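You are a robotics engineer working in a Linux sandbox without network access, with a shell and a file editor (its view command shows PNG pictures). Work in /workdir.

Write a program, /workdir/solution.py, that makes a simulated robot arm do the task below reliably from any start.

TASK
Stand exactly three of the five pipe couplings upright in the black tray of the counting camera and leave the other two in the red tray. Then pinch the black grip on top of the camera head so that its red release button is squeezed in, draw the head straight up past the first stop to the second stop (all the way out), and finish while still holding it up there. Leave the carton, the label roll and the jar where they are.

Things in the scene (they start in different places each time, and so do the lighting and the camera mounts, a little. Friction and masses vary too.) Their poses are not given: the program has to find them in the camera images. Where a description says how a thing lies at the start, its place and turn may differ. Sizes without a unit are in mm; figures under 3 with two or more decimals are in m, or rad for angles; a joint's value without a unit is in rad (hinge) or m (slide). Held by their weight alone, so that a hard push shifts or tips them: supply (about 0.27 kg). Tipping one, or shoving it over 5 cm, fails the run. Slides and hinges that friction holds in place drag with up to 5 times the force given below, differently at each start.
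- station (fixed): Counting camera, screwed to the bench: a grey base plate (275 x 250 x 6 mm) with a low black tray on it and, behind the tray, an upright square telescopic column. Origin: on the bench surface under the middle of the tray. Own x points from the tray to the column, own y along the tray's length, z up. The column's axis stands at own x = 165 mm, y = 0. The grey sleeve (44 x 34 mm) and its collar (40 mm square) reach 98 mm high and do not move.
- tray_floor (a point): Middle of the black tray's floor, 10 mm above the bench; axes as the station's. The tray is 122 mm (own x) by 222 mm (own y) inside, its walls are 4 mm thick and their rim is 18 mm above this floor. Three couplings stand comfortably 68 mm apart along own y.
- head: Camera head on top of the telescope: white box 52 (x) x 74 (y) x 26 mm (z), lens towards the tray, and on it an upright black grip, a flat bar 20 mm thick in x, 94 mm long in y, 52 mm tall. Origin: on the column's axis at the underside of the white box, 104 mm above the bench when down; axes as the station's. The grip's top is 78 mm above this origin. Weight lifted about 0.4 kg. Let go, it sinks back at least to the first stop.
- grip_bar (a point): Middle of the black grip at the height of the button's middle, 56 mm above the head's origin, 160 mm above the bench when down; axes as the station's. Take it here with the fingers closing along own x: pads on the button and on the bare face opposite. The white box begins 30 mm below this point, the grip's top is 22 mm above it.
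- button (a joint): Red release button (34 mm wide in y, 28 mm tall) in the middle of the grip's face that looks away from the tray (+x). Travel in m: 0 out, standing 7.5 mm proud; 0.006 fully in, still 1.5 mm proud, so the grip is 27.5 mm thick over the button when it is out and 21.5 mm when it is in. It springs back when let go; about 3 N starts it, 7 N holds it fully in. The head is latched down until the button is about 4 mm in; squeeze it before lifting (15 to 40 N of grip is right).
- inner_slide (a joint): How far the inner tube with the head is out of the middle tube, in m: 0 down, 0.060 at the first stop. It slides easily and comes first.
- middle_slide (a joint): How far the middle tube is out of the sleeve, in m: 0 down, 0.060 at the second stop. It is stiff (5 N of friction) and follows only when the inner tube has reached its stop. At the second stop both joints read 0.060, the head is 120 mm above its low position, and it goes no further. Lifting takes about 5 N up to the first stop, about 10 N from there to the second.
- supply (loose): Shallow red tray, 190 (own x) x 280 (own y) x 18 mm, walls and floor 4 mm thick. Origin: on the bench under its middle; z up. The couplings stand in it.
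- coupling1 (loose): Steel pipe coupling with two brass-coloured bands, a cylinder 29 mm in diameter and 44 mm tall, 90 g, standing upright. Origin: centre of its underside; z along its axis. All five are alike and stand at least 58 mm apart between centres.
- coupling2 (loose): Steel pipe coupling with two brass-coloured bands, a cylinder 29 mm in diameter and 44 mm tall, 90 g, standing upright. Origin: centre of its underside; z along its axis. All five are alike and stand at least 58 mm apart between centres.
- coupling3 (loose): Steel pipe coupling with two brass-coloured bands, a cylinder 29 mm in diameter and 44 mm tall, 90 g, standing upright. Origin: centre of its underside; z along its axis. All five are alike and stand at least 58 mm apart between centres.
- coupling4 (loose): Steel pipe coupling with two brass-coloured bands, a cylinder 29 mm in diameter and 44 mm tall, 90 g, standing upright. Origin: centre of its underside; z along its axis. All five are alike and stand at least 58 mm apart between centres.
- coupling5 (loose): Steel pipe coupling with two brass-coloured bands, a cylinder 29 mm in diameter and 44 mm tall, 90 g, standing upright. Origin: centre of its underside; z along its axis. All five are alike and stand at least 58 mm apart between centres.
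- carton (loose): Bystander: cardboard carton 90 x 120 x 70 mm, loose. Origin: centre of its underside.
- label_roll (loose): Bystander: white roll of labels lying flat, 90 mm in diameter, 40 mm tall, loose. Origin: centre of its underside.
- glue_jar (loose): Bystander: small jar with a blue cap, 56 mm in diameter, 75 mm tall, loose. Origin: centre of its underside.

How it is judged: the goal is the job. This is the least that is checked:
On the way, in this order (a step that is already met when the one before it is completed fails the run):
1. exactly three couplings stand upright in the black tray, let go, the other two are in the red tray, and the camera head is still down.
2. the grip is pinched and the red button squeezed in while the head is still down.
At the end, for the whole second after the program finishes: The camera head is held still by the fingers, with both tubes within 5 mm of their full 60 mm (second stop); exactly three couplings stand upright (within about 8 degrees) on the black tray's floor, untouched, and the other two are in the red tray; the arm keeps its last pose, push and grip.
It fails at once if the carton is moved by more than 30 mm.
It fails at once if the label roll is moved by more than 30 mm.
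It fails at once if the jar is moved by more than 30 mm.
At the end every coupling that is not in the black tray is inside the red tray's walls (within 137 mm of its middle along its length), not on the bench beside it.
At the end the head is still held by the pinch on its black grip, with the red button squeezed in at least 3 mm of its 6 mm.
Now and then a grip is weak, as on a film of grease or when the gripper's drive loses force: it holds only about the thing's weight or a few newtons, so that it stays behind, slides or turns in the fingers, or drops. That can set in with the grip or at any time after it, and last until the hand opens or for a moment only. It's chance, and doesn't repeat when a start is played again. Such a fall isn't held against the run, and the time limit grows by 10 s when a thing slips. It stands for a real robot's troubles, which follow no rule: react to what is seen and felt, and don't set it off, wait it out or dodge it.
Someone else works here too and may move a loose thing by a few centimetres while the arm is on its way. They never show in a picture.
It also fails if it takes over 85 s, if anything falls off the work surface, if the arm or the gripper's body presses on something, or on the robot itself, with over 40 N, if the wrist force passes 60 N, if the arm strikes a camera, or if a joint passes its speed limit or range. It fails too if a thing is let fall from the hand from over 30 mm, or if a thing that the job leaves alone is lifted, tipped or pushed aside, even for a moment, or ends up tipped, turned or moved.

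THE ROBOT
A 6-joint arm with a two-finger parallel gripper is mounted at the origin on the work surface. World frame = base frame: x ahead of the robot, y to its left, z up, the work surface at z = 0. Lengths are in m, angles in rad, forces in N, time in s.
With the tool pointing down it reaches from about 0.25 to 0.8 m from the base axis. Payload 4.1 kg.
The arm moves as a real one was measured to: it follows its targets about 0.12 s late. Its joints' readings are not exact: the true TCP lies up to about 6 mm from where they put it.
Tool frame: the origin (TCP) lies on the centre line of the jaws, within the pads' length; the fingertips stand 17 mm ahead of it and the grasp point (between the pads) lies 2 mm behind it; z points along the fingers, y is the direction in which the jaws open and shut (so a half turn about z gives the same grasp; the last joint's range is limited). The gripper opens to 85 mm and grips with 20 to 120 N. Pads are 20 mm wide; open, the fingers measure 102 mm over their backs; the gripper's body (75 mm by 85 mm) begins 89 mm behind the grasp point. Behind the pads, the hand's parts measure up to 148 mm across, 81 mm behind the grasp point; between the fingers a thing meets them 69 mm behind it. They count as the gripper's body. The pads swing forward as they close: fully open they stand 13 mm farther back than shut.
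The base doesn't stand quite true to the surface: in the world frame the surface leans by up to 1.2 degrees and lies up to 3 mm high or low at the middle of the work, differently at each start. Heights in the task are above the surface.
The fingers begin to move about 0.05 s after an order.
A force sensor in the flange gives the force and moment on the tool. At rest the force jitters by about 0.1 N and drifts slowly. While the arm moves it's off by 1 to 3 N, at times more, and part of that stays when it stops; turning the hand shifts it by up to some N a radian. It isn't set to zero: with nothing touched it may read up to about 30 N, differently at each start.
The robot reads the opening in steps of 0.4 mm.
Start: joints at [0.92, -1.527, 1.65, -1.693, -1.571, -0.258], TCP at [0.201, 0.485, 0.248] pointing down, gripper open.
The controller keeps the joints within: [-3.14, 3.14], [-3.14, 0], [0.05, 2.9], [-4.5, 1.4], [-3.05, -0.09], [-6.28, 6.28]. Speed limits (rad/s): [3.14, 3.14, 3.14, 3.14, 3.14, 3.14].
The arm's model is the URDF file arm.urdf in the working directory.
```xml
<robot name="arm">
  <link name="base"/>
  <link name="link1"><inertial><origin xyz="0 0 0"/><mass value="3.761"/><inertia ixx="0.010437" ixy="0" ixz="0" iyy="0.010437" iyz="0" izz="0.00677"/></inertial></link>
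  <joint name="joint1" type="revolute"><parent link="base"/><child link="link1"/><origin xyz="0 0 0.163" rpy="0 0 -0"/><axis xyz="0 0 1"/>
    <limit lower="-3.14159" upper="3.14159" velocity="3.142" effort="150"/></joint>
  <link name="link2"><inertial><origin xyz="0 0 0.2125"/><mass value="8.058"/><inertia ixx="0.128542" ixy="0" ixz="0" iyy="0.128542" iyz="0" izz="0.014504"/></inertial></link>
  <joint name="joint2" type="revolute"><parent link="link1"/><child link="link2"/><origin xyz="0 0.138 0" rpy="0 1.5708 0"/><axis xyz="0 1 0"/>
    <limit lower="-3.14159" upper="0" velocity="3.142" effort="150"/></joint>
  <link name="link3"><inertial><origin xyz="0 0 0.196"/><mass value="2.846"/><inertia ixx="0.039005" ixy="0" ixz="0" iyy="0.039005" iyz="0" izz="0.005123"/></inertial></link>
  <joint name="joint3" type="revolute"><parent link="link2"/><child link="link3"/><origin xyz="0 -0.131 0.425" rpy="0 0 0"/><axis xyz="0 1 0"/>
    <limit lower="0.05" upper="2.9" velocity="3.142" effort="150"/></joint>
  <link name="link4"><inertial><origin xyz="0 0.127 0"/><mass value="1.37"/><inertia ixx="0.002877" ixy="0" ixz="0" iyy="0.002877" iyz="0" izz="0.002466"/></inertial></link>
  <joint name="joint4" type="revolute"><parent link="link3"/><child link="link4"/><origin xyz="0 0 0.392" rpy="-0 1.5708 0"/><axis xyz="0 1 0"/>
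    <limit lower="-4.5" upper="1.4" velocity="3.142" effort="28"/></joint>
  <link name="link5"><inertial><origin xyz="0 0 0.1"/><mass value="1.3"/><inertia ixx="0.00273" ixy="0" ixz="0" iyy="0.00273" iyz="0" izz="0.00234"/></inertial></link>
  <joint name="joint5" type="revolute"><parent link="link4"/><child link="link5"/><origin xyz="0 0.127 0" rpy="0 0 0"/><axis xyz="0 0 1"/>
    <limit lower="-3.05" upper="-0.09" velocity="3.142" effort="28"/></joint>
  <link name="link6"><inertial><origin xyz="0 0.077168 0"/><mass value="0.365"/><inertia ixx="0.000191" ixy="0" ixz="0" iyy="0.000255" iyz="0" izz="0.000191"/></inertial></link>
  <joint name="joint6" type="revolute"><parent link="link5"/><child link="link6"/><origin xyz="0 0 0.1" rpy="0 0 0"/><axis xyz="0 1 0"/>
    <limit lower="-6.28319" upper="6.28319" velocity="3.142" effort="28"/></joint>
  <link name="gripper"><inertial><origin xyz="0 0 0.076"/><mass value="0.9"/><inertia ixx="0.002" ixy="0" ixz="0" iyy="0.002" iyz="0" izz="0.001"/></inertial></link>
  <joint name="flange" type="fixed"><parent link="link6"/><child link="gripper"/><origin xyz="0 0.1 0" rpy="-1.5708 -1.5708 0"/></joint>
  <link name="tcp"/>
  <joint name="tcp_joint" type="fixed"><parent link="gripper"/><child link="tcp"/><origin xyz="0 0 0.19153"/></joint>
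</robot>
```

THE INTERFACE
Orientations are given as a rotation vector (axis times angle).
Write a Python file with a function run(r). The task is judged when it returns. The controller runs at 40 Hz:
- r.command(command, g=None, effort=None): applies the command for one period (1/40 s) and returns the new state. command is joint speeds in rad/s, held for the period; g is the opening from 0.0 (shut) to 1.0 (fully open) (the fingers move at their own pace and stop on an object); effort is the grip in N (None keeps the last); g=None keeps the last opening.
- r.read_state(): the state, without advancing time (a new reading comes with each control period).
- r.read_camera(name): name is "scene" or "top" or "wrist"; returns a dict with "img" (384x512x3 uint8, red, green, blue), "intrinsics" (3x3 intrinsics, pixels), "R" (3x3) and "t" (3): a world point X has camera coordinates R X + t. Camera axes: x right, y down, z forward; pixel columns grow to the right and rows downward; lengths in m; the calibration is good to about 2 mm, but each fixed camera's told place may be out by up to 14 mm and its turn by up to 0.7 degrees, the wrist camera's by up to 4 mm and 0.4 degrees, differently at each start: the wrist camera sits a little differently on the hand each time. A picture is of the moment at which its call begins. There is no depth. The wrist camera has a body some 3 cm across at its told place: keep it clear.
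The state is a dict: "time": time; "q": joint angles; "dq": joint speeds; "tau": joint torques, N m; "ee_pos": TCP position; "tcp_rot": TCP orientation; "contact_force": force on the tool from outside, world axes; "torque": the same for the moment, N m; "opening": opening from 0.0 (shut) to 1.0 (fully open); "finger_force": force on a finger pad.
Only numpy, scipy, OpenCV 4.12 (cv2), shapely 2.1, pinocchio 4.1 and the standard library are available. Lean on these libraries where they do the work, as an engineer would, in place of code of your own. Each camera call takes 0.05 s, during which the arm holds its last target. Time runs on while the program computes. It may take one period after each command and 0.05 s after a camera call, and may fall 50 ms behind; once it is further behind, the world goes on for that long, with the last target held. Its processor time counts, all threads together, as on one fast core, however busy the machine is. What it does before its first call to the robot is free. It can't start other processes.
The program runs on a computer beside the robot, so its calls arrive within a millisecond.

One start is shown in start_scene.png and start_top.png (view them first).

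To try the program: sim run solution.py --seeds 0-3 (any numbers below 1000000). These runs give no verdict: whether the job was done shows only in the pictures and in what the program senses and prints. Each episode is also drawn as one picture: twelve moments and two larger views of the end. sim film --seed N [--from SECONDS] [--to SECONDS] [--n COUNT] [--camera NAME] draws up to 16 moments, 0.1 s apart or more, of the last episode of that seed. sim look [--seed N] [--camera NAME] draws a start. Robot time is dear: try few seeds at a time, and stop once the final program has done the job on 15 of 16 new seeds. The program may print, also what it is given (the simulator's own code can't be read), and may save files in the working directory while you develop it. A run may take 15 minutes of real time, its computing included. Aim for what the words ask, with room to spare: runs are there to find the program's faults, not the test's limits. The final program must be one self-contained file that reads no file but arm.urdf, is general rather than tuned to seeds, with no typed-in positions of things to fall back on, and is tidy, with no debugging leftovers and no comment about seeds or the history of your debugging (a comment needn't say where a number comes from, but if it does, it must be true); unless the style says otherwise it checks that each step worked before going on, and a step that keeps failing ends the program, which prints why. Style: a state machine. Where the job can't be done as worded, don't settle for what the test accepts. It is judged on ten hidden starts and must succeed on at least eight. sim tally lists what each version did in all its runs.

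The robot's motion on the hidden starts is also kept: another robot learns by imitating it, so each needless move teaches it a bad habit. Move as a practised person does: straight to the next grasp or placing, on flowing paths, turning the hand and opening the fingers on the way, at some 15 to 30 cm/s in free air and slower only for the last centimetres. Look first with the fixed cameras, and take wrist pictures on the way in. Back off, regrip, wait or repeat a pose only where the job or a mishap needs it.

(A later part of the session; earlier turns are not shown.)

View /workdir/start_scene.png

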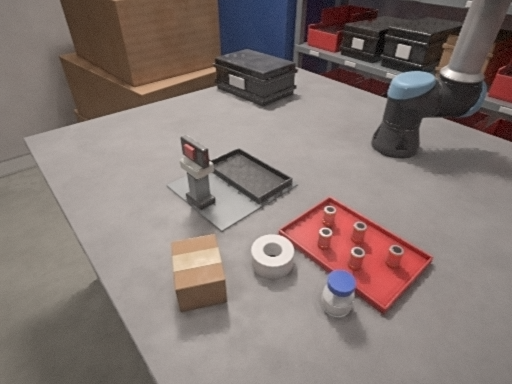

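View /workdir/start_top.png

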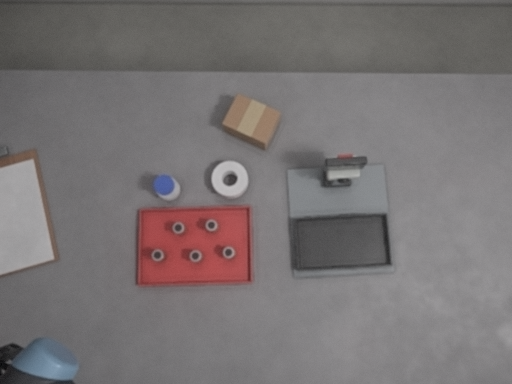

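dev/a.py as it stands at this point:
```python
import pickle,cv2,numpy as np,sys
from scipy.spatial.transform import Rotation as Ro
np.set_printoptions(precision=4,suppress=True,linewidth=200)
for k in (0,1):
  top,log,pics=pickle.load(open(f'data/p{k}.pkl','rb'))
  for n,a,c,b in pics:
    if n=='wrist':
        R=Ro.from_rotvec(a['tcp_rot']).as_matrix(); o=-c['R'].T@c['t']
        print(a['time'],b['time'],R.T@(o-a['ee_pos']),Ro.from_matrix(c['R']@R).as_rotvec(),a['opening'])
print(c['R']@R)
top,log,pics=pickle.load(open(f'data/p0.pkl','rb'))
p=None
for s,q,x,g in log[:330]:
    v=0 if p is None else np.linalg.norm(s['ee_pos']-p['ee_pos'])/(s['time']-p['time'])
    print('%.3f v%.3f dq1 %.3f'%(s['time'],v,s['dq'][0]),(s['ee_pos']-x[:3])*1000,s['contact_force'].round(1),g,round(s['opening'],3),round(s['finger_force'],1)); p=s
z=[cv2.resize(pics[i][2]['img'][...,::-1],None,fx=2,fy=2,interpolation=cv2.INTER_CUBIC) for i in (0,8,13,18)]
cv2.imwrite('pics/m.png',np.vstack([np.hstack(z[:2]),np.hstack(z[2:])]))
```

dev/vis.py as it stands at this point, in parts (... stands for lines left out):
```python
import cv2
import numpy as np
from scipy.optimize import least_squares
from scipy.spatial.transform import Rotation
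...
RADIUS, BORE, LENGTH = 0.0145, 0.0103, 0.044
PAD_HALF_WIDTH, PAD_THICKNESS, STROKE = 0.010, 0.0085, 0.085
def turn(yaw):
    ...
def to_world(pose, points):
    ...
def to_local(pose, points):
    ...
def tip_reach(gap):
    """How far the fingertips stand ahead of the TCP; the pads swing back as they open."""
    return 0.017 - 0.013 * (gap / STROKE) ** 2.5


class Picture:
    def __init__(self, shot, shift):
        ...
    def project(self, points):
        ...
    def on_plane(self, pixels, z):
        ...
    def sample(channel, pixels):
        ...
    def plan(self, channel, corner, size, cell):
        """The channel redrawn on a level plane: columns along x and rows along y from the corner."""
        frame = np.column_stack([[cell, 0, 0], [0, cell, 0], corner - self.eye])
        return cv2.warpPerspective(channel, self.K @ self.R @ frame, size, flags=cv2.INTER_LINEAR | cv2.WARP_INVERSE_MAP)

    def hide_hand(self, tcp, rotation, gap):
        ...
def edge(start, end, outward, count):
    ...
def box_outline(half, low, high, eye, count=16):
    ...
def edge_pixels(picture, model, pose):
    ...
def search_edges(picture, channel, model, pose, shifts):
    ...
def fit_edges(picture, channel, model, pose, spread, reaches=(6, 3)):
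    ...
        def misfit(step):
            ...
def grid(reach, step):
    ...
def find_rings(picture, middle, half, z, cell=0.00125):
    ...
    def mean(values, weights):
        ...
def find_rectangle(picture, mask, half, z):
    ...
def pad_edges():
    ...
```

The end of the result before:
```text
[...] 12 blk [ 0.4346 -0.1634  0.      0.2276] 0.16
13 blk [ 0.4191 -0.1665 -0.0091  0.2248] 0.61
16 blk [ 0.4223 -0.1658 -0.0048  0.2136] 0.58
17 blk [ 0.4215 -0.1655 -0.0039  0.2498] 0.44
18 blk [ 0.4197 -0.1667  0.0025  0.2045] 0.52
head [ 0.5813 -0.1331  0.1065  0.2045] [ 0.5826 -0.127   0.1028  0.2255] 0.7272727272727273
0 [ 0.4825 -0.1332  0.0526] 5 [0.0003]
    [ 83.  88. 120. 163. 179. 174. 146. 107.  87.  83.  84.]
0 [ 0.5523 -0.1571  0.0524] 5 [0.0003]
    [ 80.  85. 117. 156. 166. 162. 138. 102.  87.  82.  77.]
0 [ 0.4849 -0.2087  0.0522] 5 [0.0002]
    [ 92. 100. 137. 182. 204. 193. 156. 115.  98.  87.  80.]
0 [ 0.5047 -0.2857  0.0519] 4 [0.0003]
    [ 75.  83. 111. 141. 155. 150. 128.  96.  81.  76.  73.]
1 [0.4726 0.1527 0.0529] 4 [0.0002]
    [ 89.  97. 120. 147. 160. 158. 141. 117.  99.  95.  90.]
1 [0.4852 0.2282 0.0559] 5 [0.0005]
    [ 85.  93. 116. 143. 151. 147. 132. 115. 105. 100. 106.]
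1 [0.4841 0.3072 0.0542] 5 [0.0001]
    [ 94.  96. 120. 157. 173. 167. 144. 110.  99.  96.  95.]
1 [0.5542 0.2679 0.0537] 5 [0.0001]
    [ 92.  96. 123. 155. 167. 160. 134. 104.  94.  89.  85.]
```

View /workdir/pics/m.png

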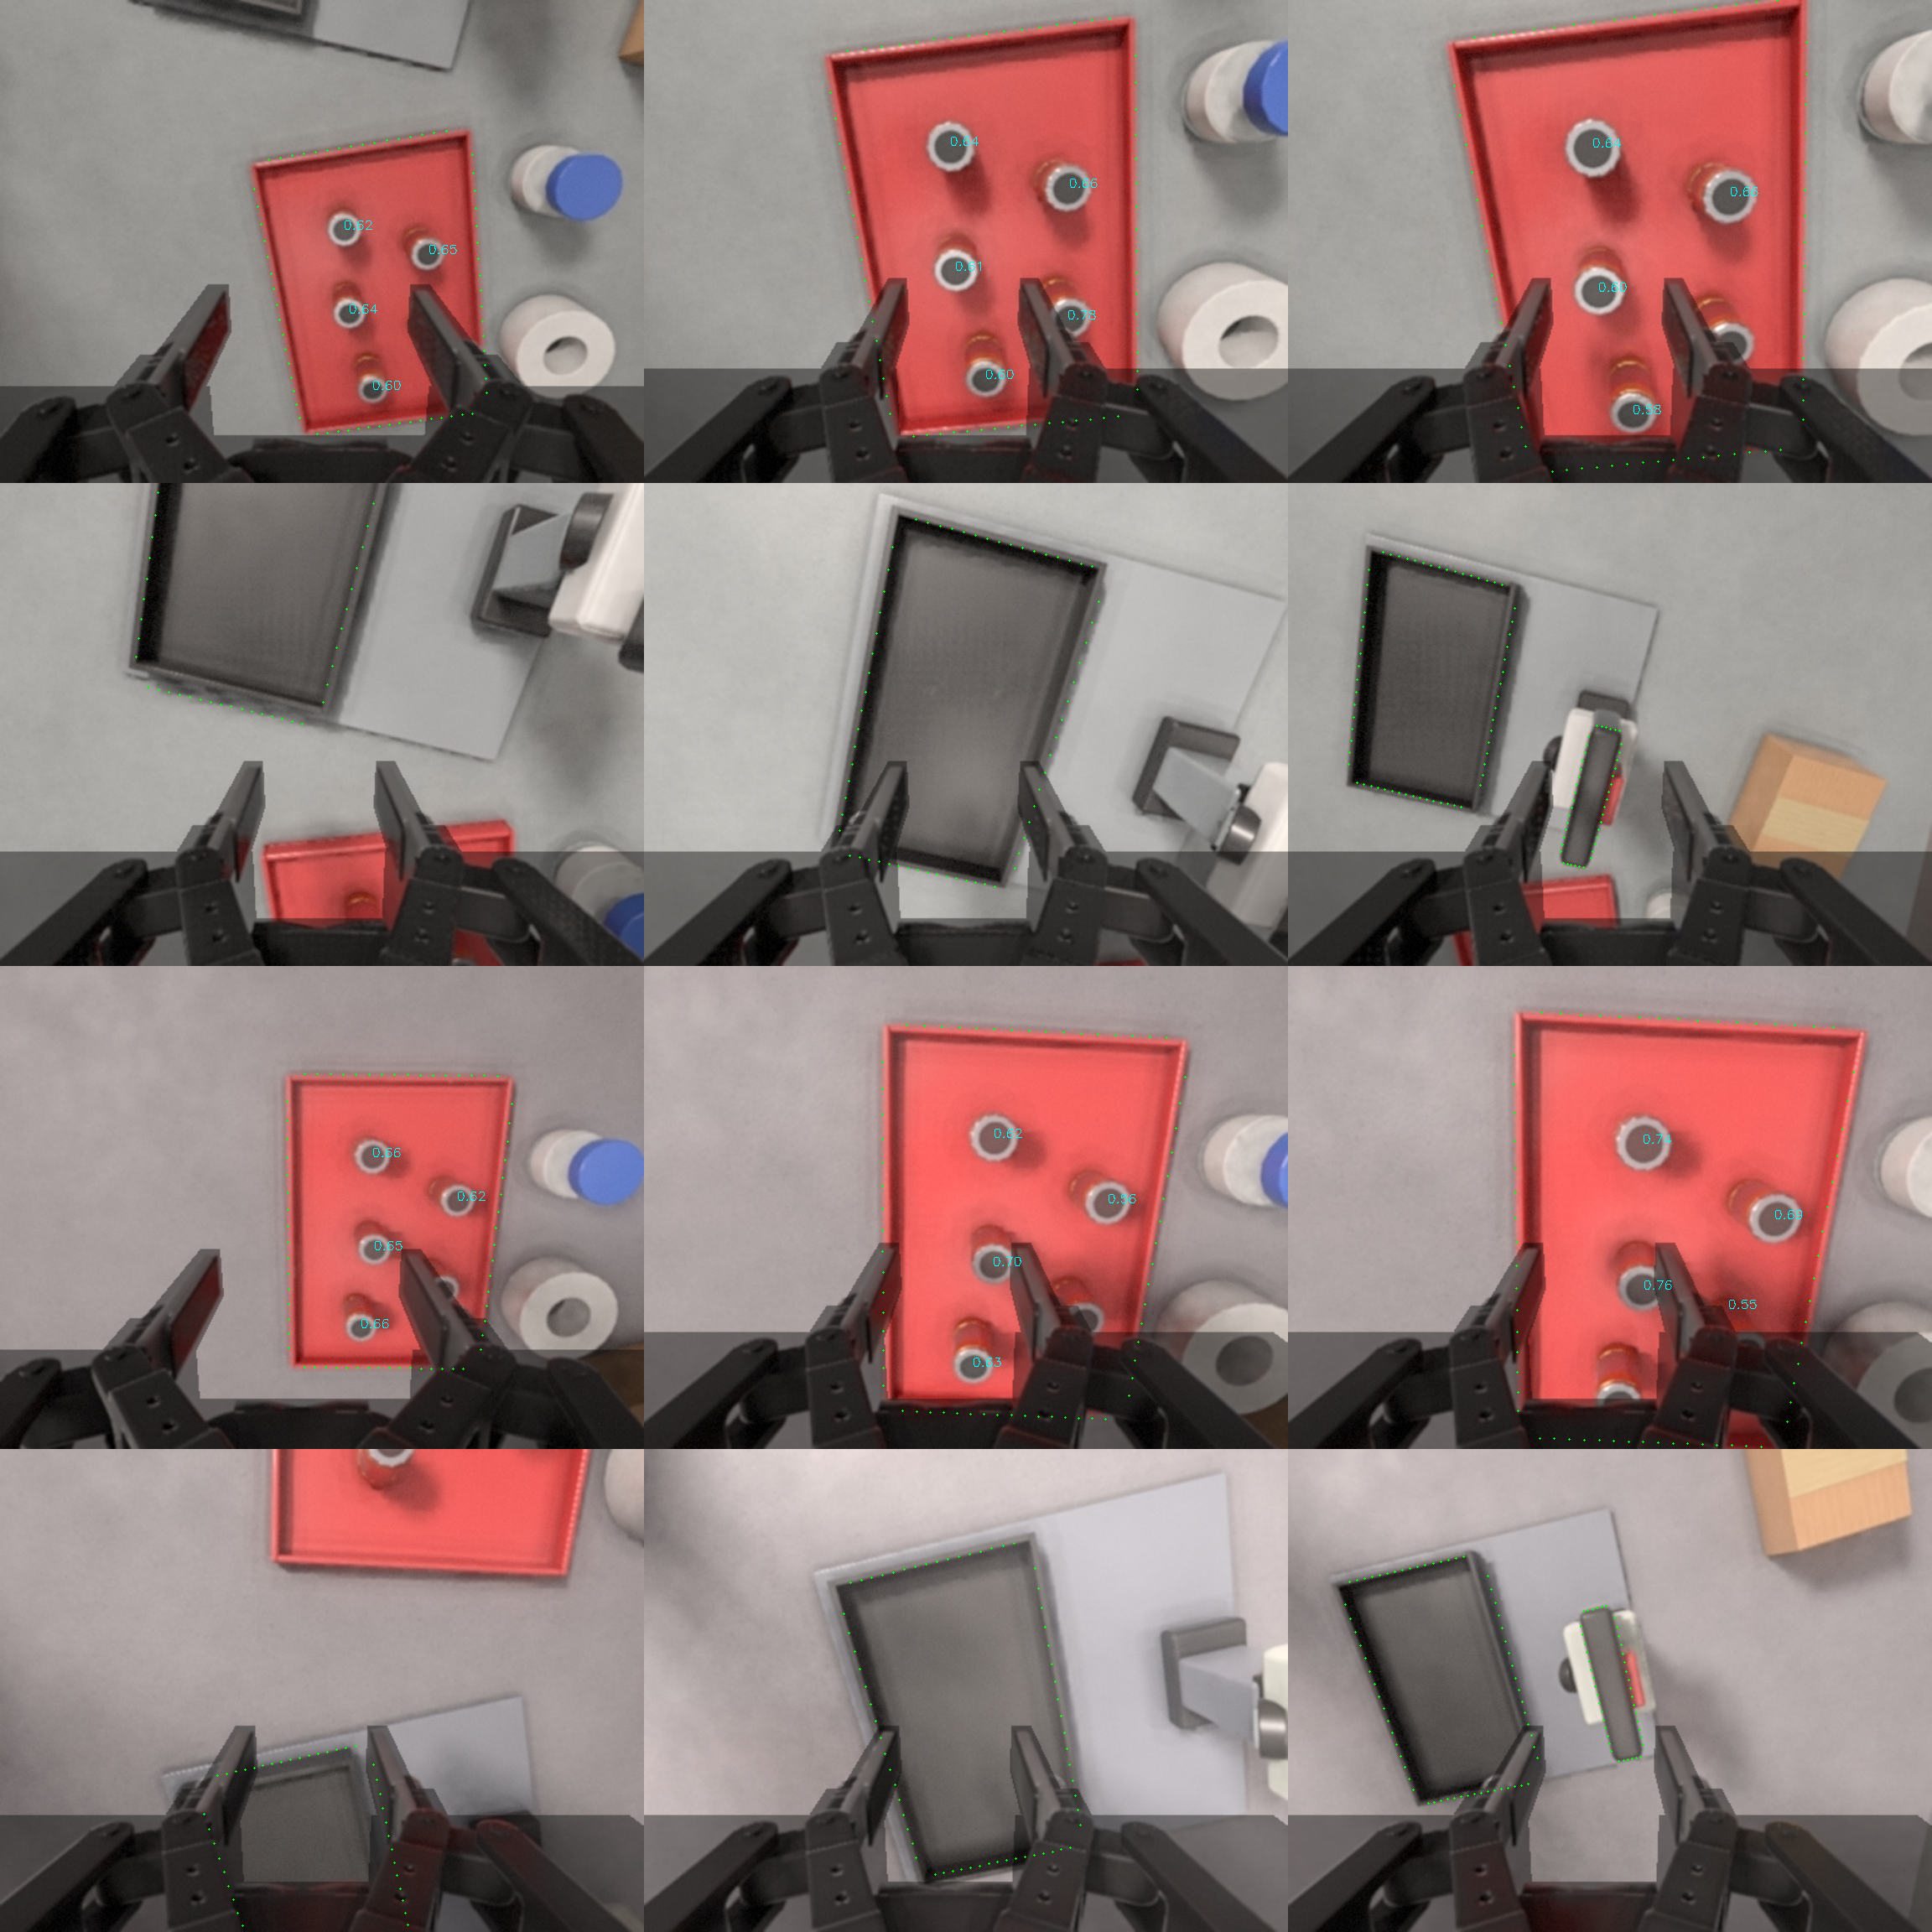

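```bash
cd /workdir; cat > solution.py <<'E'
"""Stand three couplings in the counting camera's tray, then draw its head up to the second stop.

A state machine (class Job) drives an arm that follows smoothed waypoints (class Arm) and keeps a
picture of the bench (class Scene). Poses are (x, y, z, yaw), in metres and radians.
"""
from collections import deque
from dataclasses import dataclass
from enum import Enum, auto

import cv2
import numpy as np
import pinocchio as pin
import shapely
from scipy.optimize import least_squares
from scipy.spatial.transform import Rotation

cv2.setNumThreads(1)

PERIOD = 0.025
UP = np.array([0.0, 0.0, 1.0, 0.0])

# Gripper
STROKE, PAD_HALF_WIDTH, PAD_THICKNESS = 0.085, 0.010, 0.0085
PAD_GAP_SEEN = 0.0872  # between the open pads' edges, as measured in wrist pictures
COUPLING_GRIP, HEAD_GRIP = 25.0, 40.0

# Couplings
RADIUS, LENGTH = 0.0145, 0.044
RING = (0.0092, 0.0136)  # radii of the bright end face, as measured in wrist pictures
HOLD_HEIGHT = 0.027  # TCP above the underside of a coupling that is held upright
WANTED, TOTAL = 3, 5

# Trays (outer half sizes; heights above the bench) and camera head
RED_HALF, RED_FLOOR, RED_RIM = (0.095, 0.140), 0.004, 0.018
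BLACK_HALF, BLACK_FLOOR, BLACK_RIM = (0.065, 0.115), 0.010, 0.028
WALL, PLATE, SLOT_PITCH = 0.004, 0.006, 0.068
GRIP_POINT = (0.165, 0.0, 0.160)
GRIP_HALF, GRIP_TOP = (0.010, 0.047), 0.022
SQUEEZED = (0.0205, 0.0235)  # finger gap on the button when it is well in
HEAD_TRAVEL = 0.120

# Motion
CRUISE, NEAR, CREEP = 0.28, 0.16, 0.025
TRAVEL_HEIGHT = 0.095


class Failure(Exception):
    """A step keeps failing; the message says why."""


# ---------------------------------------------------------------- geometry

def turn(yaw):
    c, s = np.cos(yaw), np.sin(yaw)
    return np.array([[c, -s, 0.0], [s, c, 0.0], [0.0, 0.0, 1.0]])


def to_world(pose, points):
    return np.asarray(points) @ turn(pose[3]).T + pose[:3]


def to_local(pose, points):
    return (np.asarray(points) - pose[:3]) @ turn(pose[3])


def apart(a, b):
    """Level distance between two points or poses."""
    return np.hypot(a[0] - b[0], a[1] - b[1])


def at_height(pose, z):
    return np.array([pose[0], pose[1], z, pose[3]])


def footprint(pose, half, middle=(0.0, 0.0)):
    corners = np.array([[1, 1], [-1, 1], [-1, -1], [1, -1]]) * half + middle
    return shapely.Polygon(to_world(pose, np.column_stack([corners, np.zeros(4)]))[:, :2])


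def inside(pose, half, point, margin=0.0):
    return bool(np.all(np.abs(to_local(pose, point)[:2]) < np.array(half) - margin))


def tip_reach(gap):
    """How far the fingertips stand ahead of the TCP; the pads swing back as they open."""
    return 0.017 - 0.013 * (gap / STROKE) ** 2.5


def fingers(pose, gap):
    """Footprint of both fingers."""
    half, reach = (PAD_HALF_WIDTH, PAD_THICKNESS / 2), (gap + PAD_THICKNESS) / 2
    return shapely.MultiPolygon([footprint(pose, half, (0.0, side * reach)) for side in (-1, 1)])


# ---------------------------------------------------------------- pictures

class Picture:
    """A camera's picture with its projection; `clear` marks the pixels that the hand leaves free."""

    def __init__(self, shot, shift=0.0):
        self.rgb, self.K, self.R = shot["img"], shot["intrinsics"], shot["R"]
        self.eye = -self.R.T @ shot["t"] + shift
        self.clear = np.ones(self.rgb.shape[:2], np.float32)
        red, green, blue = cv2.split(cv2.GaussianBlur(self.rgb.astype(np.float32), (0, 0), 0.7))
        self.light = green / np.median(green[::8, ::8])
        self.pale = (green + blue + 10.0) / (2.0 * red + 10.0)

    def project(self, points):
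        p = (points - self.eye) @ (self.K @ self.R).T
        return p[..., :2] / p[..., 2:]

    def on_plane(self, pixels, z):
        rays = np.concatenate([pixels, np.ones_like(pixels[..., :1])], -1) @ np.linalg.inv(self.K @ self.R).T
        return self.eye + rays * (z - self.eye[2]) / rays[..., 2:]

    def along_ray(self, point, z):
        """The point at height z that appears where `point` does."""
        return self.eye + (point - self.eye) * (z - self.eye[2]) / (point[2] - self.eye[2])

    @staticmethod
    def sample(channel, pixels):
        table = pixels.reshape(-1, pixels.shape[-2], 2).astype(np.float32)
        return cv2.remap(channel, table, None, cv2.INTER_LINEAR).reshape(pixels.shape[:-1])

    def plan(self, channel, corner, size, cell):
        """The channel redrawn on a level plane: columns along x and rows along y from the corner."""
        frame = np.column_stack([[cell, 0, 0], [0, cell, 0], corner - self.eye])
        return cv2.warpPerspective(channel, self.K @ self.R @ frame, size,
                                   flags=cv2.INTER_LINEAR | cv2.WARP_INVERSE_MAP)

    def shows(self, point):
        """Whether a coupling's end at this point would be in plain view."""
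        around = point + RADIUS * np.array([[0, 0, 0], [1, 0, 0], [-1, 0, 0], [0, 1, 0], [0, -1, 0]])
        return self.sample(self.clear, self.project(around)).min() > 0.9

    def hide_hand(self, tcp, rotation, gap):
        tip = tip_reach(gap)
        boxes = [((-0.04, 0.008), (-0.06, 0.06), (-0.10, -0.089))]
        for side in (-1, 1):
            inner = side * gap / 2
            boxes += [((-0.012, 0.012), (inner, inner + side * 0.009), (tip - 0.075, tip + 0.001)),
                      ((-0.012, 0.008), (inner, inner + side * 0.017), (tip - 0.08, tip - 0.055)),
                      ((-0.02, 0.013), (inner * 0.7, side * 0.095), (-0.10, tip - 0.08))]
        for box in boxes:
            corners = np.stack(np.meshgrid(*box), -1).reshape(-1, 3)
            hull = cv2.convexHull(self.project(corners @ rotation.T + tcp).round().astype(np.int32))
            cv2.fillConvexPoly(self.clear, hull, 0.0)


def edge(start, end, outward, count):
    """Points on a straight edge, each with its tangent and the direction in which it gets brighter."""
    start, end = np.array(start, float), np.array(end, float)
    points = start + np.linspace(0.08, 0.92, count)[:, None] * (end - start)
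    tangent = (end - start) / np.linalg.norm(end - start)
    return np.stack([points, np.tile(tangent, (count, 1)), np.tile(outward, (count, 1))], 1)


def box_outline(half, low, high, eye):
    """The edges that make the silhouette of an upright box, for an eye above it."""
    edges = []
    for axis in (0, 1):
        for side in (-1, 1):
            out, along = np.eye(3)[axis] * side, np.eye(3)[1 - axis] * half[1 - axis]
            middle = out * half[axis] + [0, 0, low if eye @ out > half[axis] else high]
            edges.append(edge(middle - along, middle + along, out, 14))
    return np.concatenate(edges)


def edge_pixels(picture, model, pose):
    """Where a model's edge points appear, and their unit normals there."""
    at, ahead, outside = (picture.project(to_world(pose, model[:, 0] + 0.001 * step))
                          for step in (0.0, model[:, 1], model[:, 2]))
    normal = (ahead - at)[:, ::-1] * [1, -1]
    normal *= np.sign(np.sum(normal * (outside - at), 1, keepdims=True))
    return at, normal / (np.linalg.norm(normal, axis=1, keepdims=True) + 1e-9)


def shifts(reach, step, heights=(0.0,)):
    ticks = np.arange(-reach, reach + step / 2, step)
    return np.stack(np.meshgrid(ticks, ticks, heights), -1).reshape(-1, 3)


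def search_edges(picture, channel, model, pose, candidates):
    """The pose moved by whichever candidate shift lays the model's edges on the most contrast."""
    _, normal = edge_pixels(picture, model, pose)
    at = picture.project(to_world(pose, model[:, 0]) + candidates[:, None])
    outer, inner = at + 2.5 * normal, at - 2.5 * normal
    contrast = np.clip(picture.sample(channel, outer) - picture.sample(channel, inner), -0.1, 0.4)
    seen = picture.sample(picture.clear, outer) * picture.sample(picture.clear, inner)
    score = np.mean(contrast * seen, 1) - 0.2 * np.linalg.norm(candidates[:, :2], axis=1)
    return pose + np.append(candidates[np.argmax(score)], 0.0)


def fit_edges(picture, channel, model, pose, spread, reaches=(4, 2)):
    """Refine a pose, known to about `spread`, on the edges. Returns it and the share of the model matched."""
    prior, spread = pose, np.array(spread) + 1e-6
    for reach in reaches:
        at, normal = edge_pixels(picture, model, pose)
        offsets = np.arange(-reach - 1.0, reach + 1.1, 0.5)
        lines = at[:, None] + offsets[:, None] * normal[:, None]
        profile = picture.sample(channel, lines)
        slope = profile[:, 2:] - profile[:, :-2]
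        rows, peak = np.arange(len(at)), np.argmax(slope[:, 1:-1], 1) + 1
        before, top, after = (slope[rows, peak + k] for k in (-1, 0, 1))
        good = (top > 0.03) & (top >= np.maximum(before, after)) & (picture.sample(picture.clear, lines).min(1) > 0.9)
        if good.sum() < 8:
            return prior, 0.0
        found = offsets[peak + 1] + 0.25 * (before - after) / np.minimum(before - 2 * top + after, -1e-6)
        points, normal, goal = model[good, 0], normal[good], (at + found[:, None] * normal)[good]

        def misfit(step):
            pixels = picture.project(to_world(prior + step * spread, points))
            return np.append(np.sum((pixels - goal) * normal, 1), step)

        fit = least_squares(misfit, (pose - prior) / spread, loss="soft_l1", f_scale=0.5, max_nfev=6)
        pose = prior + fit.x * spread
    return pose, np.sum(np.abs(fit.fun[:-4]) < 1.5) / len(model)


def find_rectangle(picture, mask, half, z):
    """Pose of the patch of the mask most like a rectangle at height z, with own x away from the robot."""
    best, least = None, 0.09
    for contour in cv2.findContours(mask.astype(np.uint8), cv2.RETR_LIST, cv2.CHAIN_APPROX_SIMPLE)[0]:
        if cv2.contourArea(contour) > 500:
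            points = picture.on_plane(contour[:, 0].astype(float), z)[:, :2]
            centre, sides, angle = cv2.minAreaRect(points.astype(np.float32))
            error = np.abs(np.sort(sides) - 2 * np.array(half)).sum()
            if error < least:
                yaw = np.radians(angle if sides[0] < sides[1] else angle + 90.0)
                best, least = np.array([*centre, 0.0, (yaw + np.pi / 2) % np.pi - np.pi / 2]), error
    return best


def find_rings(picture, middle, half, least=0.7, cell=0.00125):
    """Tops of upright couplings (a bright ring round a dark bore) on the level plane about `middle`, best first."""
    corner = middle - [half[0], half[1], 0.0]
    size = int(2 * half[0] / cell), int(2 * half[1] / cell)
    seen = (picture.plan(picture.clear, corner, size, cell) > 0.99).astype(np.float32)
    if not seen.any():
        return []
    image = picture.plan(picture.light, corner, size, cell)
    n = int(0.0165 / cell)
    radius = np.hypot(*np.mgrid[-n:n + 1, -n:n + 1]) * cell
    ring = np.where(radius < RING[0], 0.0, np.where(radius < RING[1], 1.0, 0.15))
    ring = cv2.GaussianBlur(ring, (0, 0), 1.2 * (picture.eye[2] - middle[2]) / picture.K[0, 0] / cell)
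    window = (radius < 0.016) / np.sum(radius < 0.016)

    def total(values, weights):
        return cv2.filter2D(values * seen, -1, weights * window, borderType=cv2.BORDER_CONSTANT)

    # Normalised correlation over the part of the window that is in view
    share = np.maximum(total(1.0, 1.0), 1e-3)
    mean_image, mean_ring = total(image, 1.0) / share, total(1.0, ring) / share
    power_image = np.maximum(total(image ** 2, 1.0) / share - mean_image ** 2, 0.002)
    power_ring = np.maximum(total(1.0, ring ** 2) / share - mean_ring ** 2, 0.01)
    score = (total(image, ring) / share - mean_image * mean_ring) / np.sqrt(power_image * power_ring)
    score = np.where(share > 0.55, score - 0.3 * (1.0 - share), 0.0)
    found = []
    for row, col in np.argwhere((score > least) & (score == cv2.dilate(score, np.ones((2 * n, 2 * n), np.uint8)))):
        patch = np.maximum(score[row - 1:row + 2, col - 1:col + 2] - score[row, col] + 0.2, 0.0)
        if patch.shape == (3, 3):
            fine = np.array([patch.sum(0) @ [-1, 0, 1], patch.sum(1) @ [-1, 0, 1], 0.0]) / patch.sum()
            found.append((score[row, col], corner + cell * (np.array([col, row, 0.0]) + fine)))
    return [point for _, point in sorted(found, key=lambda item: -item[0])]


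def triangulate(eye_a, point_a, eye_b, point_b):
    """The point nearest to two lines of sight."""
    rays = np.column_stack([point_a - eye_a, eye_b - point_b])
    return eye_a + rays[:, 0] * np.linalg.lstsq(rays, eye_b - eye_a, rcond=None)[0][0]


# ---------------------------------------------------------------- arm

class Arm:
    """Moves the downward-pointing tool through waypoints; a sliding average rounds off the corners."""

    WINDOW = np.hanning(16)[1:-1] / np.hanning(16).sum()

    def __init__(self, robot):
        self.model = pin.buildModelFromUrdf("arm.urdf")
        self.data, self.frame = self.model.createData(), self.model.getFrameId("tcp")
        self.robot, self.state = robot, robot.read_state()
        self.joints = np.array(self.state["q"])
        self.opening, self.effort = STROKE, COUPLING_GRIP
        self.mount = np.zeros(3)
        self.forces = deque([np.array(self.state["contact_force"])], maxlen=6)
        self.tare()
        self.halt()

    @property
    def time(self):
        return self.state["time"]

    @property
    def rotation(self):
        return Rotation.from_rotvec(self.state["tcp_rot"]).as_matrix()

    @property
    def pose(self):
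        x_axis = self.rotation[:, 0]
        return np.append(self.state["ee_pos"], np.arctan2(-x_axis[0], x_axis[1]) + np.pi / 2)

    @property
    def gap(self):
        return self.state["opening"] * STROKE

    @property
    def force(self):
        return self.forces[-1] - self.zero

    def tare(self):
        self.zero = np.mean(self.forces, 0)

    def halt(self):
        """Stop where the tool is now."""
        self.lead, self.route, self.give = self.pose, deque(), np.zeros(4)
        self.trail = deque([self.lead] * len(self.WINDOW), maxlen=len(self.WINDOW))

    def follow(self, *legs):
        """Replace the route by these (pose, speed) legs."""
        self.route = deque(legs)

    def arrived(self, within=0.001):
        return not self.route and np.linalg.norm((self.pose - self.lead - self.give)[:3]) < within

    def advance(self):
        left = PERIOD
        while self.route and left > 0:
            goal, speed = self.route[0]
            step = goal - self.lead
            needed = max(np.linalg.norm(step[:3]) / speed, abs(step[3]) / 1.5)
            self.lead = goal if needed <= left else self.lead + step * left / needed
            if needed <= left:
                self.route.popleft()
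            left -= needed
        self.trail.append(self.lead)

    def tick(self):
        """Run one control period."""
        self.advance()
        goal = self.WINDOW @ np.array(self.trail) + self.give
        rotation, joints = turn(goal[3]) @ np.diag([1.0, -1.0, -1.0]), self.joints.copy()
        for _ in range(2):
            jacobian = pin.computeFrameJacobian(self.model, self.data, joints, self.frame, pin.LOCAL_WORLD_ALIGNED)
            tool = pin.updateFramePlacement(self.model, self.data, self.frame)
            joints += np.linalg.solve(jacobian, np.append(goal[:3] - tool.translation, pin.log3(rotation @ tool.rotation.T)))
        speeds = (joints - self.joints) / PERIOD
        speeds /= max(1.0, np.abs(speeds).max() / 2.5)
        self.joints += speeds * PERIOD
        self.state = self.robot.command(speeds, self.opening / STROKE, self.effort)
        self.forces.append(np.array(self.state["contact_force"]))

    def wait(self, condition, limit=6.0):
        """Run until the condition holds, for `limit` seconds at most; says whether it does."""
        end = self.time + limit
        while not condition() and self.time < end:
            self.tick()
        return condition()

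    def wrist_picture(self):
        """The target stands still during a picture, so it is led before and catches up after."""
        self.advance()
        self.tick()
        picture = Picture(self.robot.read_camera("wrist"), self.rotation @ self.mount)
        picture.hide_hand(self.state["ee_pos"], self.rotation, self.gap)
        self.advance()
        return picture

    def calibrate_camera(self):
        """Find how the wrist camera sits on the hand from where it sees the open pads."""
        shot = self.robot.read_camera("wrist")
        in_tool = Picture({**shot, "R": shot["R"] @ self.rotation, "t": shot["t"] + shot["R"] @ self.state["ee_pos"]})
        tip, edges = tip_reach(STROKE), []
        for y in (-PAD_GAP_SEEN / 2, PAD_GAP_SEEN / 2):
            corner = (-PAD_HALF_WIDTH, y, tip)
            edges += [edge(corner, (PAD_HALF_WIDTH, y, tip), (0, 0, 1), 12),
                      edge(corner, (-PAD_HALF_WIDTH, y, tip - 0.03), (-1, 0, 0), 12)]
        model = np.concatenate(edges)
        pose = search_edges(in_tool, in_tool.light, model, np.zeros(4), shifts(0.007, 0.001))
        pose, matched = fit_edges(in_tool, in_tool.light, model, pose, (0.01, 0.01, 0.005, 0.0))
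        if matched > 0.6:
            self.mount = -pose[:3]


# ---------------------------------------------------------------- scene

@dataclass(eq=False)
class Coupling:
    base: np.ndarray  # the point of its support below its middle
    heading: float = None  # direction of its axis if it lies on its side
    fresh: bool = True  # seen in the latest picture

    @property
    def upright(self):
        return self.heading is None

    @property
    def shape(self):
        if self.upright:
            return shapely.Point(self.base[:2]).buffer(RADIUS, 4)
        return footprint(np.append(self.base, self.heading), (LENGTH / 2, RADIUS))


class Scene:
    """Where the trays and couplings are. The z of a tray's pose is the bench's height there."""

    def __init__(self, top):
        dark = ((top.light < 0.65) & (top.pale > 0.7)).astype(np.uint8)
        self.red = find_rectangle(top, top.pale < 0.62, RED_HALF, RED_RIM)
        self.station = find_rectangle(top, cv2.morphologyEx(dark, cv2.MORPH_OPEN, np.ones((5, 5))), BLACK_HALF, BLACK_RIM)
        if self.red is None or self.station is None:
            raise Failure("the top camera does not show both trays")
        self.locate_red(top, 0.0)
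        self.locate_station(top, 0.009)
        tops = find_rings(top, self.red[:3] + [0, 0, RED_FLOOR + LENGTH], (0.13, 0.16), least=0.5)
        tops = [point for point in tops if inside(self.red, RED_HALF, point, RADIUS)][:TOTAL]
        if not tops:
            raise Failure("the top camera shows no couplings in the red tray")
        self.couplings = [Coupling(point - [0, 0, LENGTH]) for point in tops]
        self.station_seen = self.floor_felt = False
        self.last_view = None

    def in_red(self, coupling):
        return inside(self.red, RED_HALF, coupling.base, 0.008)

    def in_black(self, coupling):
        return inside(self.station, BLACK_HALF, coupling.base, 0.008)

    def support(self, point):
        """Height of what a thing at this place stands on."""
        if inside(self.red, RED_HALF, point):
            return self.red[2] + RED_FLOOR
        if inside(self.station, BLACK_HALF, point):
            return self.station[2] + BLACK_FLOOR
        return min(self.red, self.station, key=lambda pose: apart(pose, point))[2]

    def locate_red(self, picture, reach):
        model = box_outline(RED_HALF, 0.0, RED_RIM, to_local(self.red, picture.eye))
        pose = search_edges(picture, picture.pale, model, self.red, shifts(reach, 0.005))
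        pose, matched = fit_edges(picture, picture.pale, model, pose, (0.01, 0.01, 0.0, 0.05), (6, 3))
        if matched > 0.3:
            self.red = pose
        return matched > 0.3

    def locate_station(self, picture, reach):
        eye = to_local(self.station, picture.eye)
        model = np.concatenate([box_outline(BLACK_HALF, PLATE, BLACK_RIM, eye),
                                box_outline(np.array(BLACK_HALF) - WALL, BLACK_RIM, BLACK_RIM, eye)])
        pose = search_edges(picture, picture.light, model, self.station, shifts(reach, 0.003))
        pose, matched = fit_edges(picture, picture.light, model, pose, (0.005, 0.005, 0.0, 0.01), (3, 2))
        if matched > 0.2:
            self.station = pose
        return matched > 0.2

    def look_at_red(self, picture):
        """Update the red tray and its couplings from a wrist picture."""
        before = self.red
        if self.locate_red(picture, 0.045):
            for coupling in self.couplings:
                if inside(before, RED_HALF, coupling.base):
                    coupling.base = to_world(self.red, to_local(before, coupling.base))
            if self.last_view is None and not self.station_seen:
                # Most of the first change is the top camera's error, which the station shares
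                self.station = self.station + np.append(self.red[:2] - before[:2], [0.0, 0.0])
        tops = find_rings(picture, self.red[:3] + [0, 0, RED_FLOOR + LENGTH], (0.13, 0.16))
        tops = [point for point in tops if inside(self.red, RED_HALF, point, 0.008)]
        self.measure_height(picture, tops)
        self.merge(picture, tops, self.in_red)

    def look_at_black(self, picture, held=None):
        """Update the station and the couplings in its tray from a wrist picture."""
        self.station_seen |= self.locate_station(picture, 0.006 if self.station_seen else 0.036)
        tops = find_rings(picture, self.station[:3] + [0, 0, BLACK_FLOOR + LENGTH], (0.10, 0.13))
        tops = [point for point in tops if inside(self.station, BLACK_HALF, point, 0.008)
                and (held is None or apart(picture.along_ray(point, held[2]), held) > RADIUS)]
        self.merge(picture, tops, self.in_black)

    def measure_height(self, picture, tops):
        """Find the bench's height at the red tray from couplings seen in two pictures."""
        if self.last_view is not None and np.linalg.norm(self.last_view[0] - picture.eye) > 0.04:
            eye, earlier = self.last_view
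            heights = [triangulate(eye, a, picture.eye, b)[2] for a in earlier for b in tops if apart(a, b) < 0.007]
            if len(heights) >= 2 and np.ptp(heights) < 0.008:
                self.red = at_height(self.red, np.median(heights) - LENGTH - RED_FLOOR)
                if not self.floor_felt:
                    self.station = at_height(self.station, self.red[2])
        self.last_view = picture.eye, tops

    def merge(self, picture, tops, belongs):
        """Take in the upright couplings seen in a tray, and forget those that should show but don't."""
        unmatched = [c for c in self.couplings if belongs(c) and c.upright]
        for coupling in self.couplings:
            coupling.fresh = False
        bases = [picture.along_ray(top, self.support(top) + LENGTH) - [0, 0, LENGTH] for top in tops]
        for base in sorted(bases, key=lambda b: min((apart(b, c.base) for c in unmatched), default=0.0)):
            match = min(unmatched, key=lambda c: apart(base, c.base), default=None)
            if match is not None and apart(base, match.base) < 0.055:
                unmatched.remove(match)
                match.base, match.fresh = base, True
            else:
                self.couplings.append(Coupling(base))
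        for coupling in unmatched:
            if picture.shows(coupling.base + [0, 0, LENGTH]):
                self.couplings.remove(coupling)

    def obstacles(self, without=None):
        walls = [footprint(pose, half) - footprint(pose, np.array(half) - WALL)
                 for pose, half in ((self.red, RED_HALF), (self.station, BLACK_HALF))]
        return shapely.GeometryCollection(walls + [c.shape for c in self.couplings if c is not without])

    @property
    def hand_yaw(self):
        """The hand's yaw at which the fingers close along the station's x."""
        return self.station[3] + np.pi / 2

    def grasp(self, coupling):
        """Pose and finger gap for taking a coupling, with the least turn that leaves the fingers room."""
        options = [(self.hand_yaw + change, 0.052) for change in np.radians(np.arange(-75, 76, 15))]
        obstacles = self.obstacles(coupling)

        def cost(option):
            room = fingers(np.append(coupling.base, option[0]), option[1]).distance(obstacles)
            return abs(option[0] - self.hand_yaw) + 400.0 * max(0.0, 0.007 - room)

        yaw, gap = min(options, key=cost)
        return np.append(coupling.base + [0, 0, HOLD_HEIGHT], yaw), gap

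    def free_slot(self):
        """A place on the black tray's floor: the free one of the three slots farthest from the red tray."""
        away = -np.sign(to_local(self.station, self.red[:3])[1])
        obstacles = self.obstacles()

        def cost(spot):
            pose = np.append(to_world(self.station, spot), self.hand_yaw)
            room = footprint(pose, (RADIUS, 0.034)).distance(obstacles)
            off_slot = abs(spot[0]) + abs(spot[1] - SLOT_PITCH * round(spot[1] / SLOT_PITCH))
            return 10.0 * off_slot - away * spot[1] + 200.0 * max(0.0, 0.012 - room)

        spots = [(x, y * SLOT_PITCH, BLACK_FLOOR) for x in (0.0, -0.012, 0.012) for y in np.arange(-1.25, 1.3, 0.25)]
        return np.append(to_world(self.station, min(spots, key=cost)), self.hand_yaw)

    def detour(self, start, end):
        """Waypoints, if any are needed, that keep the hand clear of the camera head between two poses."""
        swept = shapely.MultiPolygon([footprint(pose, (0.045, 0.075)) for pose in (start, end)]).convex_hull
        if swept.distance(footprint(self.station, (0.04, GRIP_HALF[1]), GRIP_POINT[:2])) > 0.012:
            return []
        outer = max(start, end, key=lambda pose: apart(pose, self.station))
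        side = np.sign(to_local(self.station, outer[:3])[1])
        return [np.array([*to_world(self.station, (0.0, side * 0.11, 0.0))[:2], end[2], self.hand_yaw])]


# ---------------------------------------------------------------- job

class State(Enum):
    SURVEY = auto()
    CHOOSE = auto()
    REACH = auto()
    GRASP = auto()
    CARRY = auto()
    SET_DOWN = auto()
    SEARCH = auto()
    APPROACH_HEAD = auto()
    PINCH = auto()
    DRAW = auto()
    HOLD = auto()
    DONE = auto()


class Job:
    """One method per state; each does its step, checks it and returns the next state."""

    def __init__(self, robot):
        self.robot, self.arm = robot, Arm(robot)
        self.scene = self.target = self.spot = self.head = None
        self.mishaps = {}

    def run(self):
        state = State.SURVEY
        while state is not State.DONE:
            print(f"{self.arm.time:5.1f} s  {state.name}")
            state = getattr(self, state.name.lower())()

    def mishap(self, what, then):
        """Note a failed step and go on to the state that deals with it, unless it keeps failing."""
        self.mishaps[what] = self.mishaps.get(what, 0) + 1
        if self.mishaps[what] > 3:
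            raise Failure(f"{what}, {self.mishaps[what]} times")
        print(f"{self.arm.time:5.1f} s  {what}")
        return then

    def cross_to(self, goal):
        """Head for the place above the goal: up from among the couplings, across, and slower at the end."""
        start = self.arm.lead
        above = at_height(goal, max(self.scene.red[2], self.scene.station[2]) + TRAVEL_HEIGHT)
        legs = []
        if start[2] < above[2] - 0.005:
            start = at_height(start, above[2])
            legs.append((start, 0.2))
        for waypoint in self.scene.detour(start, above):
            start = waypoint
            legs.append((waypoint, CRUISE))
        if apart(start, above) > 0.06:
            back = (start - above) * [1, 1, 1, 0] * 0.045 / apart(start, above)
            legs.append((above + back, CRUISE))
        self.arm.follow(*legs, (above, NEAR))

    def survey(self):
        self.scene = Scene(Picture(self.robot.read_camera("top")))
        self.arm.calibrate_camera()
        return State.CHOOSE

    def choose(self):
        scene = self.scene
        if sum(scene.in_black(c) and c.upright for c in scene.couplings) == WANTED:
            return State.APPROACH_HEAD
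        stock = [c for c in scene.couplings if scene.in_red(c) and c.upright]
        if not stock:
            return self.mishap("no upright coupling is left in sight", State.SEARCH)
        self.target = min(stock, key=lambda c: apart(c.base, scene.station))
        return State.REACH

    def reach(self):
        """Go to above the coupling, looking on the way, until a close picture agrees with the aim."""
        arm, scene = self.arm, self.scene
        goal, arm.opening = scene.grasp(self.target)
        self.cross_to(goal)
        for distance in (0.06, 0.0, 0.0, 0.0):
            arm.wait(lambda: not arm.route or apart(arm.lead, goal) < distance)
            scene.look_at_red(arm.wrist_picture())
            if self.target not in scene.couplings:
                return self.mishap("the coupling is no longer there", State.CHOOSE)
            aim, (goal, arm.opening) = goal, scene.grasp(self.target)
            if distance == 0.0 and self.target.fresh and apart(aim, goal) < 0.006 and abs(aim[3] - goal[3]) < 0.1:
                return State.GRASP
            self.cross_to(goal)
            if distance == 0.0:
                arm.wait(lambda: arm.arrived(0.015))
        return self.mishap("the coupling is not in sight", State.SEARCH)

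    def grasp(self):
        arm = self.arm
        goal, _ = self.scene.grasp(self.target)
        arm.tare()
        arm.follow((at_height(goal, arm.lead[2] - 0.008), NEAR), (goal + 0.012 * UP, NEAR), (goal, 0.08))
        arm.wait(lambda: arm.arrived(0.004) or arm.force[2] > 7.0)
        if not arm.arrived(0.004):
            arm.halt()
            return self.mishap("the fingers struck something", State.SEARCH)
        if abs(self.close(COUPLING_GRIP) - 2 * RADIUS) > 0.003:
            return self.mishap("the fingers missed the coupling", State.SEARCH)
        self.scene.couplings.remove(self.target)
        return State.CARRY

    def close(self, effort):
        """Shut the fingers until they stop; returns their gap."""
        arm = self.arm
        arm.opening, arm.effort = 0.0, effort
        gaps = deque(maxlen=3)

        def stopped():
            gaps.append(arm.gap)
            return len(gaps) == 3 and np.ptp(gaps) < 0.0005 and (arm.state["finger_force"] > 0.5 * effort or arm.gap < 0.002)

        arm.wait(stopped, 0.8)
        return arm.gap

    def carry(self):
        arm, scene = self.arm, self.scene
        width = arm.gap
        self.spot = scene.free_slot()
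        self.cross_to(self.spot)
        for distance in (0.06, 0.0):
            arm.wait(lambda: not arm.route or apart(arm.lead, self.spot) < distance or arm.gap < width - 0.006)
            if arm.gap < width - 0.006:
                arm.follow()
                return self.mishap("the coupling slipped out of the fingers", State.SEARCH)
            scene.look_at_black(arm.wrist_picture(), arm.pose[:3] + [0, 0, LENGTH - HOLD_HEIGHT])
            self.spot = scene.free_slot()
            self.cross_to(self.spot)
        return State.SET_DOWN

    def set_down(self):
        arm, scene = self.arm, self.scene
        goal = self.spot + HOLD_HEIGHT * UP
        doubt = 0.003 if scene.floor_felt else 0.010
        arm.tare()
        arm.follow(*arm.route, (goal + (doubt + 0.012) * UP, NEAR), (goal + doubt * UP, 0.08), (goal - 0.014 * UP, CREEP))
        arm.wait(lambda: arm.pose[2] < goal[2] + doubt + 0.002 or arm.force[2] > 7.0)
        if arm.force[2] <= 7.0:
            arm.wait(lambda: arm.force[2] > 3.0 or arm.arrived())
        arm.halt()
        scene.station = at_height(scene.station, arm.lead[2] - HOLD_HEIGHT - BLACK_FLOOR)
        scene.floor_felt = True
        arm.opening = 0.052
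        arm.wait(lambda: arm.gap > 2 * RADIUS + 0.004, 1.0)
        scene.couplings.append(Coupling(arm.lead[:3] - [0, 0, HOLD_HEIGHT]))
        return State.CHOOSE

    def search(self):
        raise Failure("search")

    def approach_head(self):
        arm, scene = self.arm, self.scene
        self.head = np.append(to_world(scene.station, GRIP_POINT), scene.station[3])
        above = np.append(self.head[:3] + [0, 0, 0.062], scene.hand_yaw)
        clear = np.append(to_world(self.head, (-0.085, 0.3 * to_local(self.head, arm.lead[:3])[1], 0.062)), scene.hand_yaw)
        arm.follow((arm.lead + 0.055 * UP, 0.2), (clear, CRUISE), (above, 0.2))
        arm.wait(lambda: arm.pose[2] > self.head[2])
        scene.look_at_black(arm.wrist_picture())
        arm.wait(lambda: not arm.route)
        arm.wait(lambda: apart(arm.pose, above) < 0.03)
        self.locate_head(arm.wrist_picture())
        return State.PINCH

    def locate_head(self, picture):
        model = box_outline(GRIP_HALF, GRIP_TOP, GRIP_TOP, np.zeros(3))
        pose = search_edges(picture, picture.light, model, self.head, shifts(0.014, 0.002))
        pose, matched = fit_edges(picture, picture.light, model, pose, (0.005, 0.005, 0.002, 0.02))
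        print("head", self.head, pose, matched)
        self.head = pose

    def pinch(self):
        arm = self.arm
        goal = np.append(to_world(self.head, (0.00075, 0.0, -0.003)), self.head[3] + np.pi / 2)
        arm.tare()
        arm.follow((at_height(goal, arm.lead[2] - 0.008), NEAR), (goal + 0.012 * UP, NEAR), (goal, 0.08))
        arm.wait(lambda: arm.arrived(0.002) or arm.force[2] > 7.0)
        arm.tare()
        arm.opening, arm.effort = 0.0, HEAD_GRIP
        for _ in range(24):
            self.comply()
        return State.DRAW

    def comply(self):
        """Run one period, giving way to sideways force."""
        sideways = self.arm.force[:2]
        self.arm.give[:2] += PERIOD * np.clip(0.0005 * (sideways - np.clip(sideways, -1.5, 1.5)), -0.01, 0.01)
        self.arm.tick()

    def draw(self):
        arm = self.arm
        start = arm.lead
        arm.follow((start + 0.112 * UP, 0.12), (start + 0.13 * UP, 0.015))
        while not arm.arrived() and arm.force[2] > -35:
            self.comply()
        arm.halt()
        return State.HOLD

    def hold(self):
        for _ in range(20):
            self.arm.tick()
        self.arm.wrist_picture()
        return State.DONE


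def run(r):
    try:
        Job(r).run()
        print("Done: three couplings are in the black tray and the head is held at the second stop.")
    except Failure as failure:
        print(f"Stopped: {failure}.")
E
cat > dev/rec.py <<'E'
import sys,pickle,os,time,traceback,numpy as np
src=open('/workdir/solution.py').read()
G={'__name__':'sol'}
import types; mod=types.ModuleType('sol'); sys.modules['sol']=mod; exec(compile(src,'solution.py','exec'),mod.__dict__)
np.set_printoptions(precision=4,suppress=True,linewidth=200)
class P:
    def __init__(s,r,hook=None): s.r=r;s.ev=[];s.hook=hook;s.job=None;s.last=None
    def read_state(s):
        x=s.r.read_state(); s.ev.append(('state',x)); s.last=x; return x
    def command(s,c,g=None,effort=None):
        if s.hook: c,g,effort=s.hook(s,c,g,effort)
        x=s.r.command(c,g,effort); s.ev.append(('cmd',x,np.array(c),g,effort)); s.last=x; return x
    def read_camera(s,n):
        x=s.r.read_camera(n); s.ev.append(('cam',x,n,s.last)); return x
def go(r,hook=None):
    p=P(r,hook)
    try: mod.run(p)
    except Exception: print(traceback.format_exc()); 
    finally:
        top=[e for e in p.ev if e[0]=='cam'][0][1]
        tag='%04d'%(int(abs(top['t'][0])*1e7)%10000)
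        pickle.dump(p.ev,open(f'/workdir/data/r{tag}.pkl','wb')); print('saved',tag)
def run(r): go(r)
E
sim run dev/rec.py --seeds 0-1
```

```text
seed 0: ran (25.5 s)
  peaks (forces smoothed over 0.04 s; joint_speed as a share of its limit): {'wrist_N': 37.2, 'joint_speed': 0.3}
  printed:
      0.0 s  SURVEY
      0.0 s  CHOOSE
      0.0 s  REACH
      3.0 s  GRASP
      4.1 s  CARRY
      5.9 s  SET_DOWN
      7.0 s  CHOOSE
      7.0 s  REACH
      9.0 s  GRASP
     10.2 s  CARRY
     12.0 s  SET_DOWN
     13.1 s  CHOOSE
     13.1 s  REACH
     14.8 s  GRASP
     16.0 s  CARRY
     17.6 s  SET_DOWN
     18.6 s  CHOOSE
     18.6 s  APPROACH_HEAD
    head [ 0.573   0.1029  0.1623 -0.2358] [ 0.5796  0.1177  0.1612 -0.2382] 0.7321428571428571
     20.1 s  PINCH
     21.6 s  DRAW
     23.6 s  HOLD
    Done: three couplings are in the black tray and the head is held at the second stop.
    saved 0913
seed 1: ran (4.78 s)
  peaks (forces smoothed over 0.04 s; joint_speed as a share of its limit): {'wrist_N': 5.0, 'joint_speed': 0.35}
  printed:
      0.0 s  SURVEY
      0.0 s  CHOOSE
      0.0 s  REACH
      1.9 s  GRASP
      3.0 s  CARRY
      3.5 s  the coupling slipped out of the fingers
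      3.5 s  SEARCH
    Stopped: search.
    saved 9214
seed 0 drawn, picture: /workdir/pics/film_12_0.png
seed 1 drawn, picture: /workdir/pics/film_12_1.png
2 run
```

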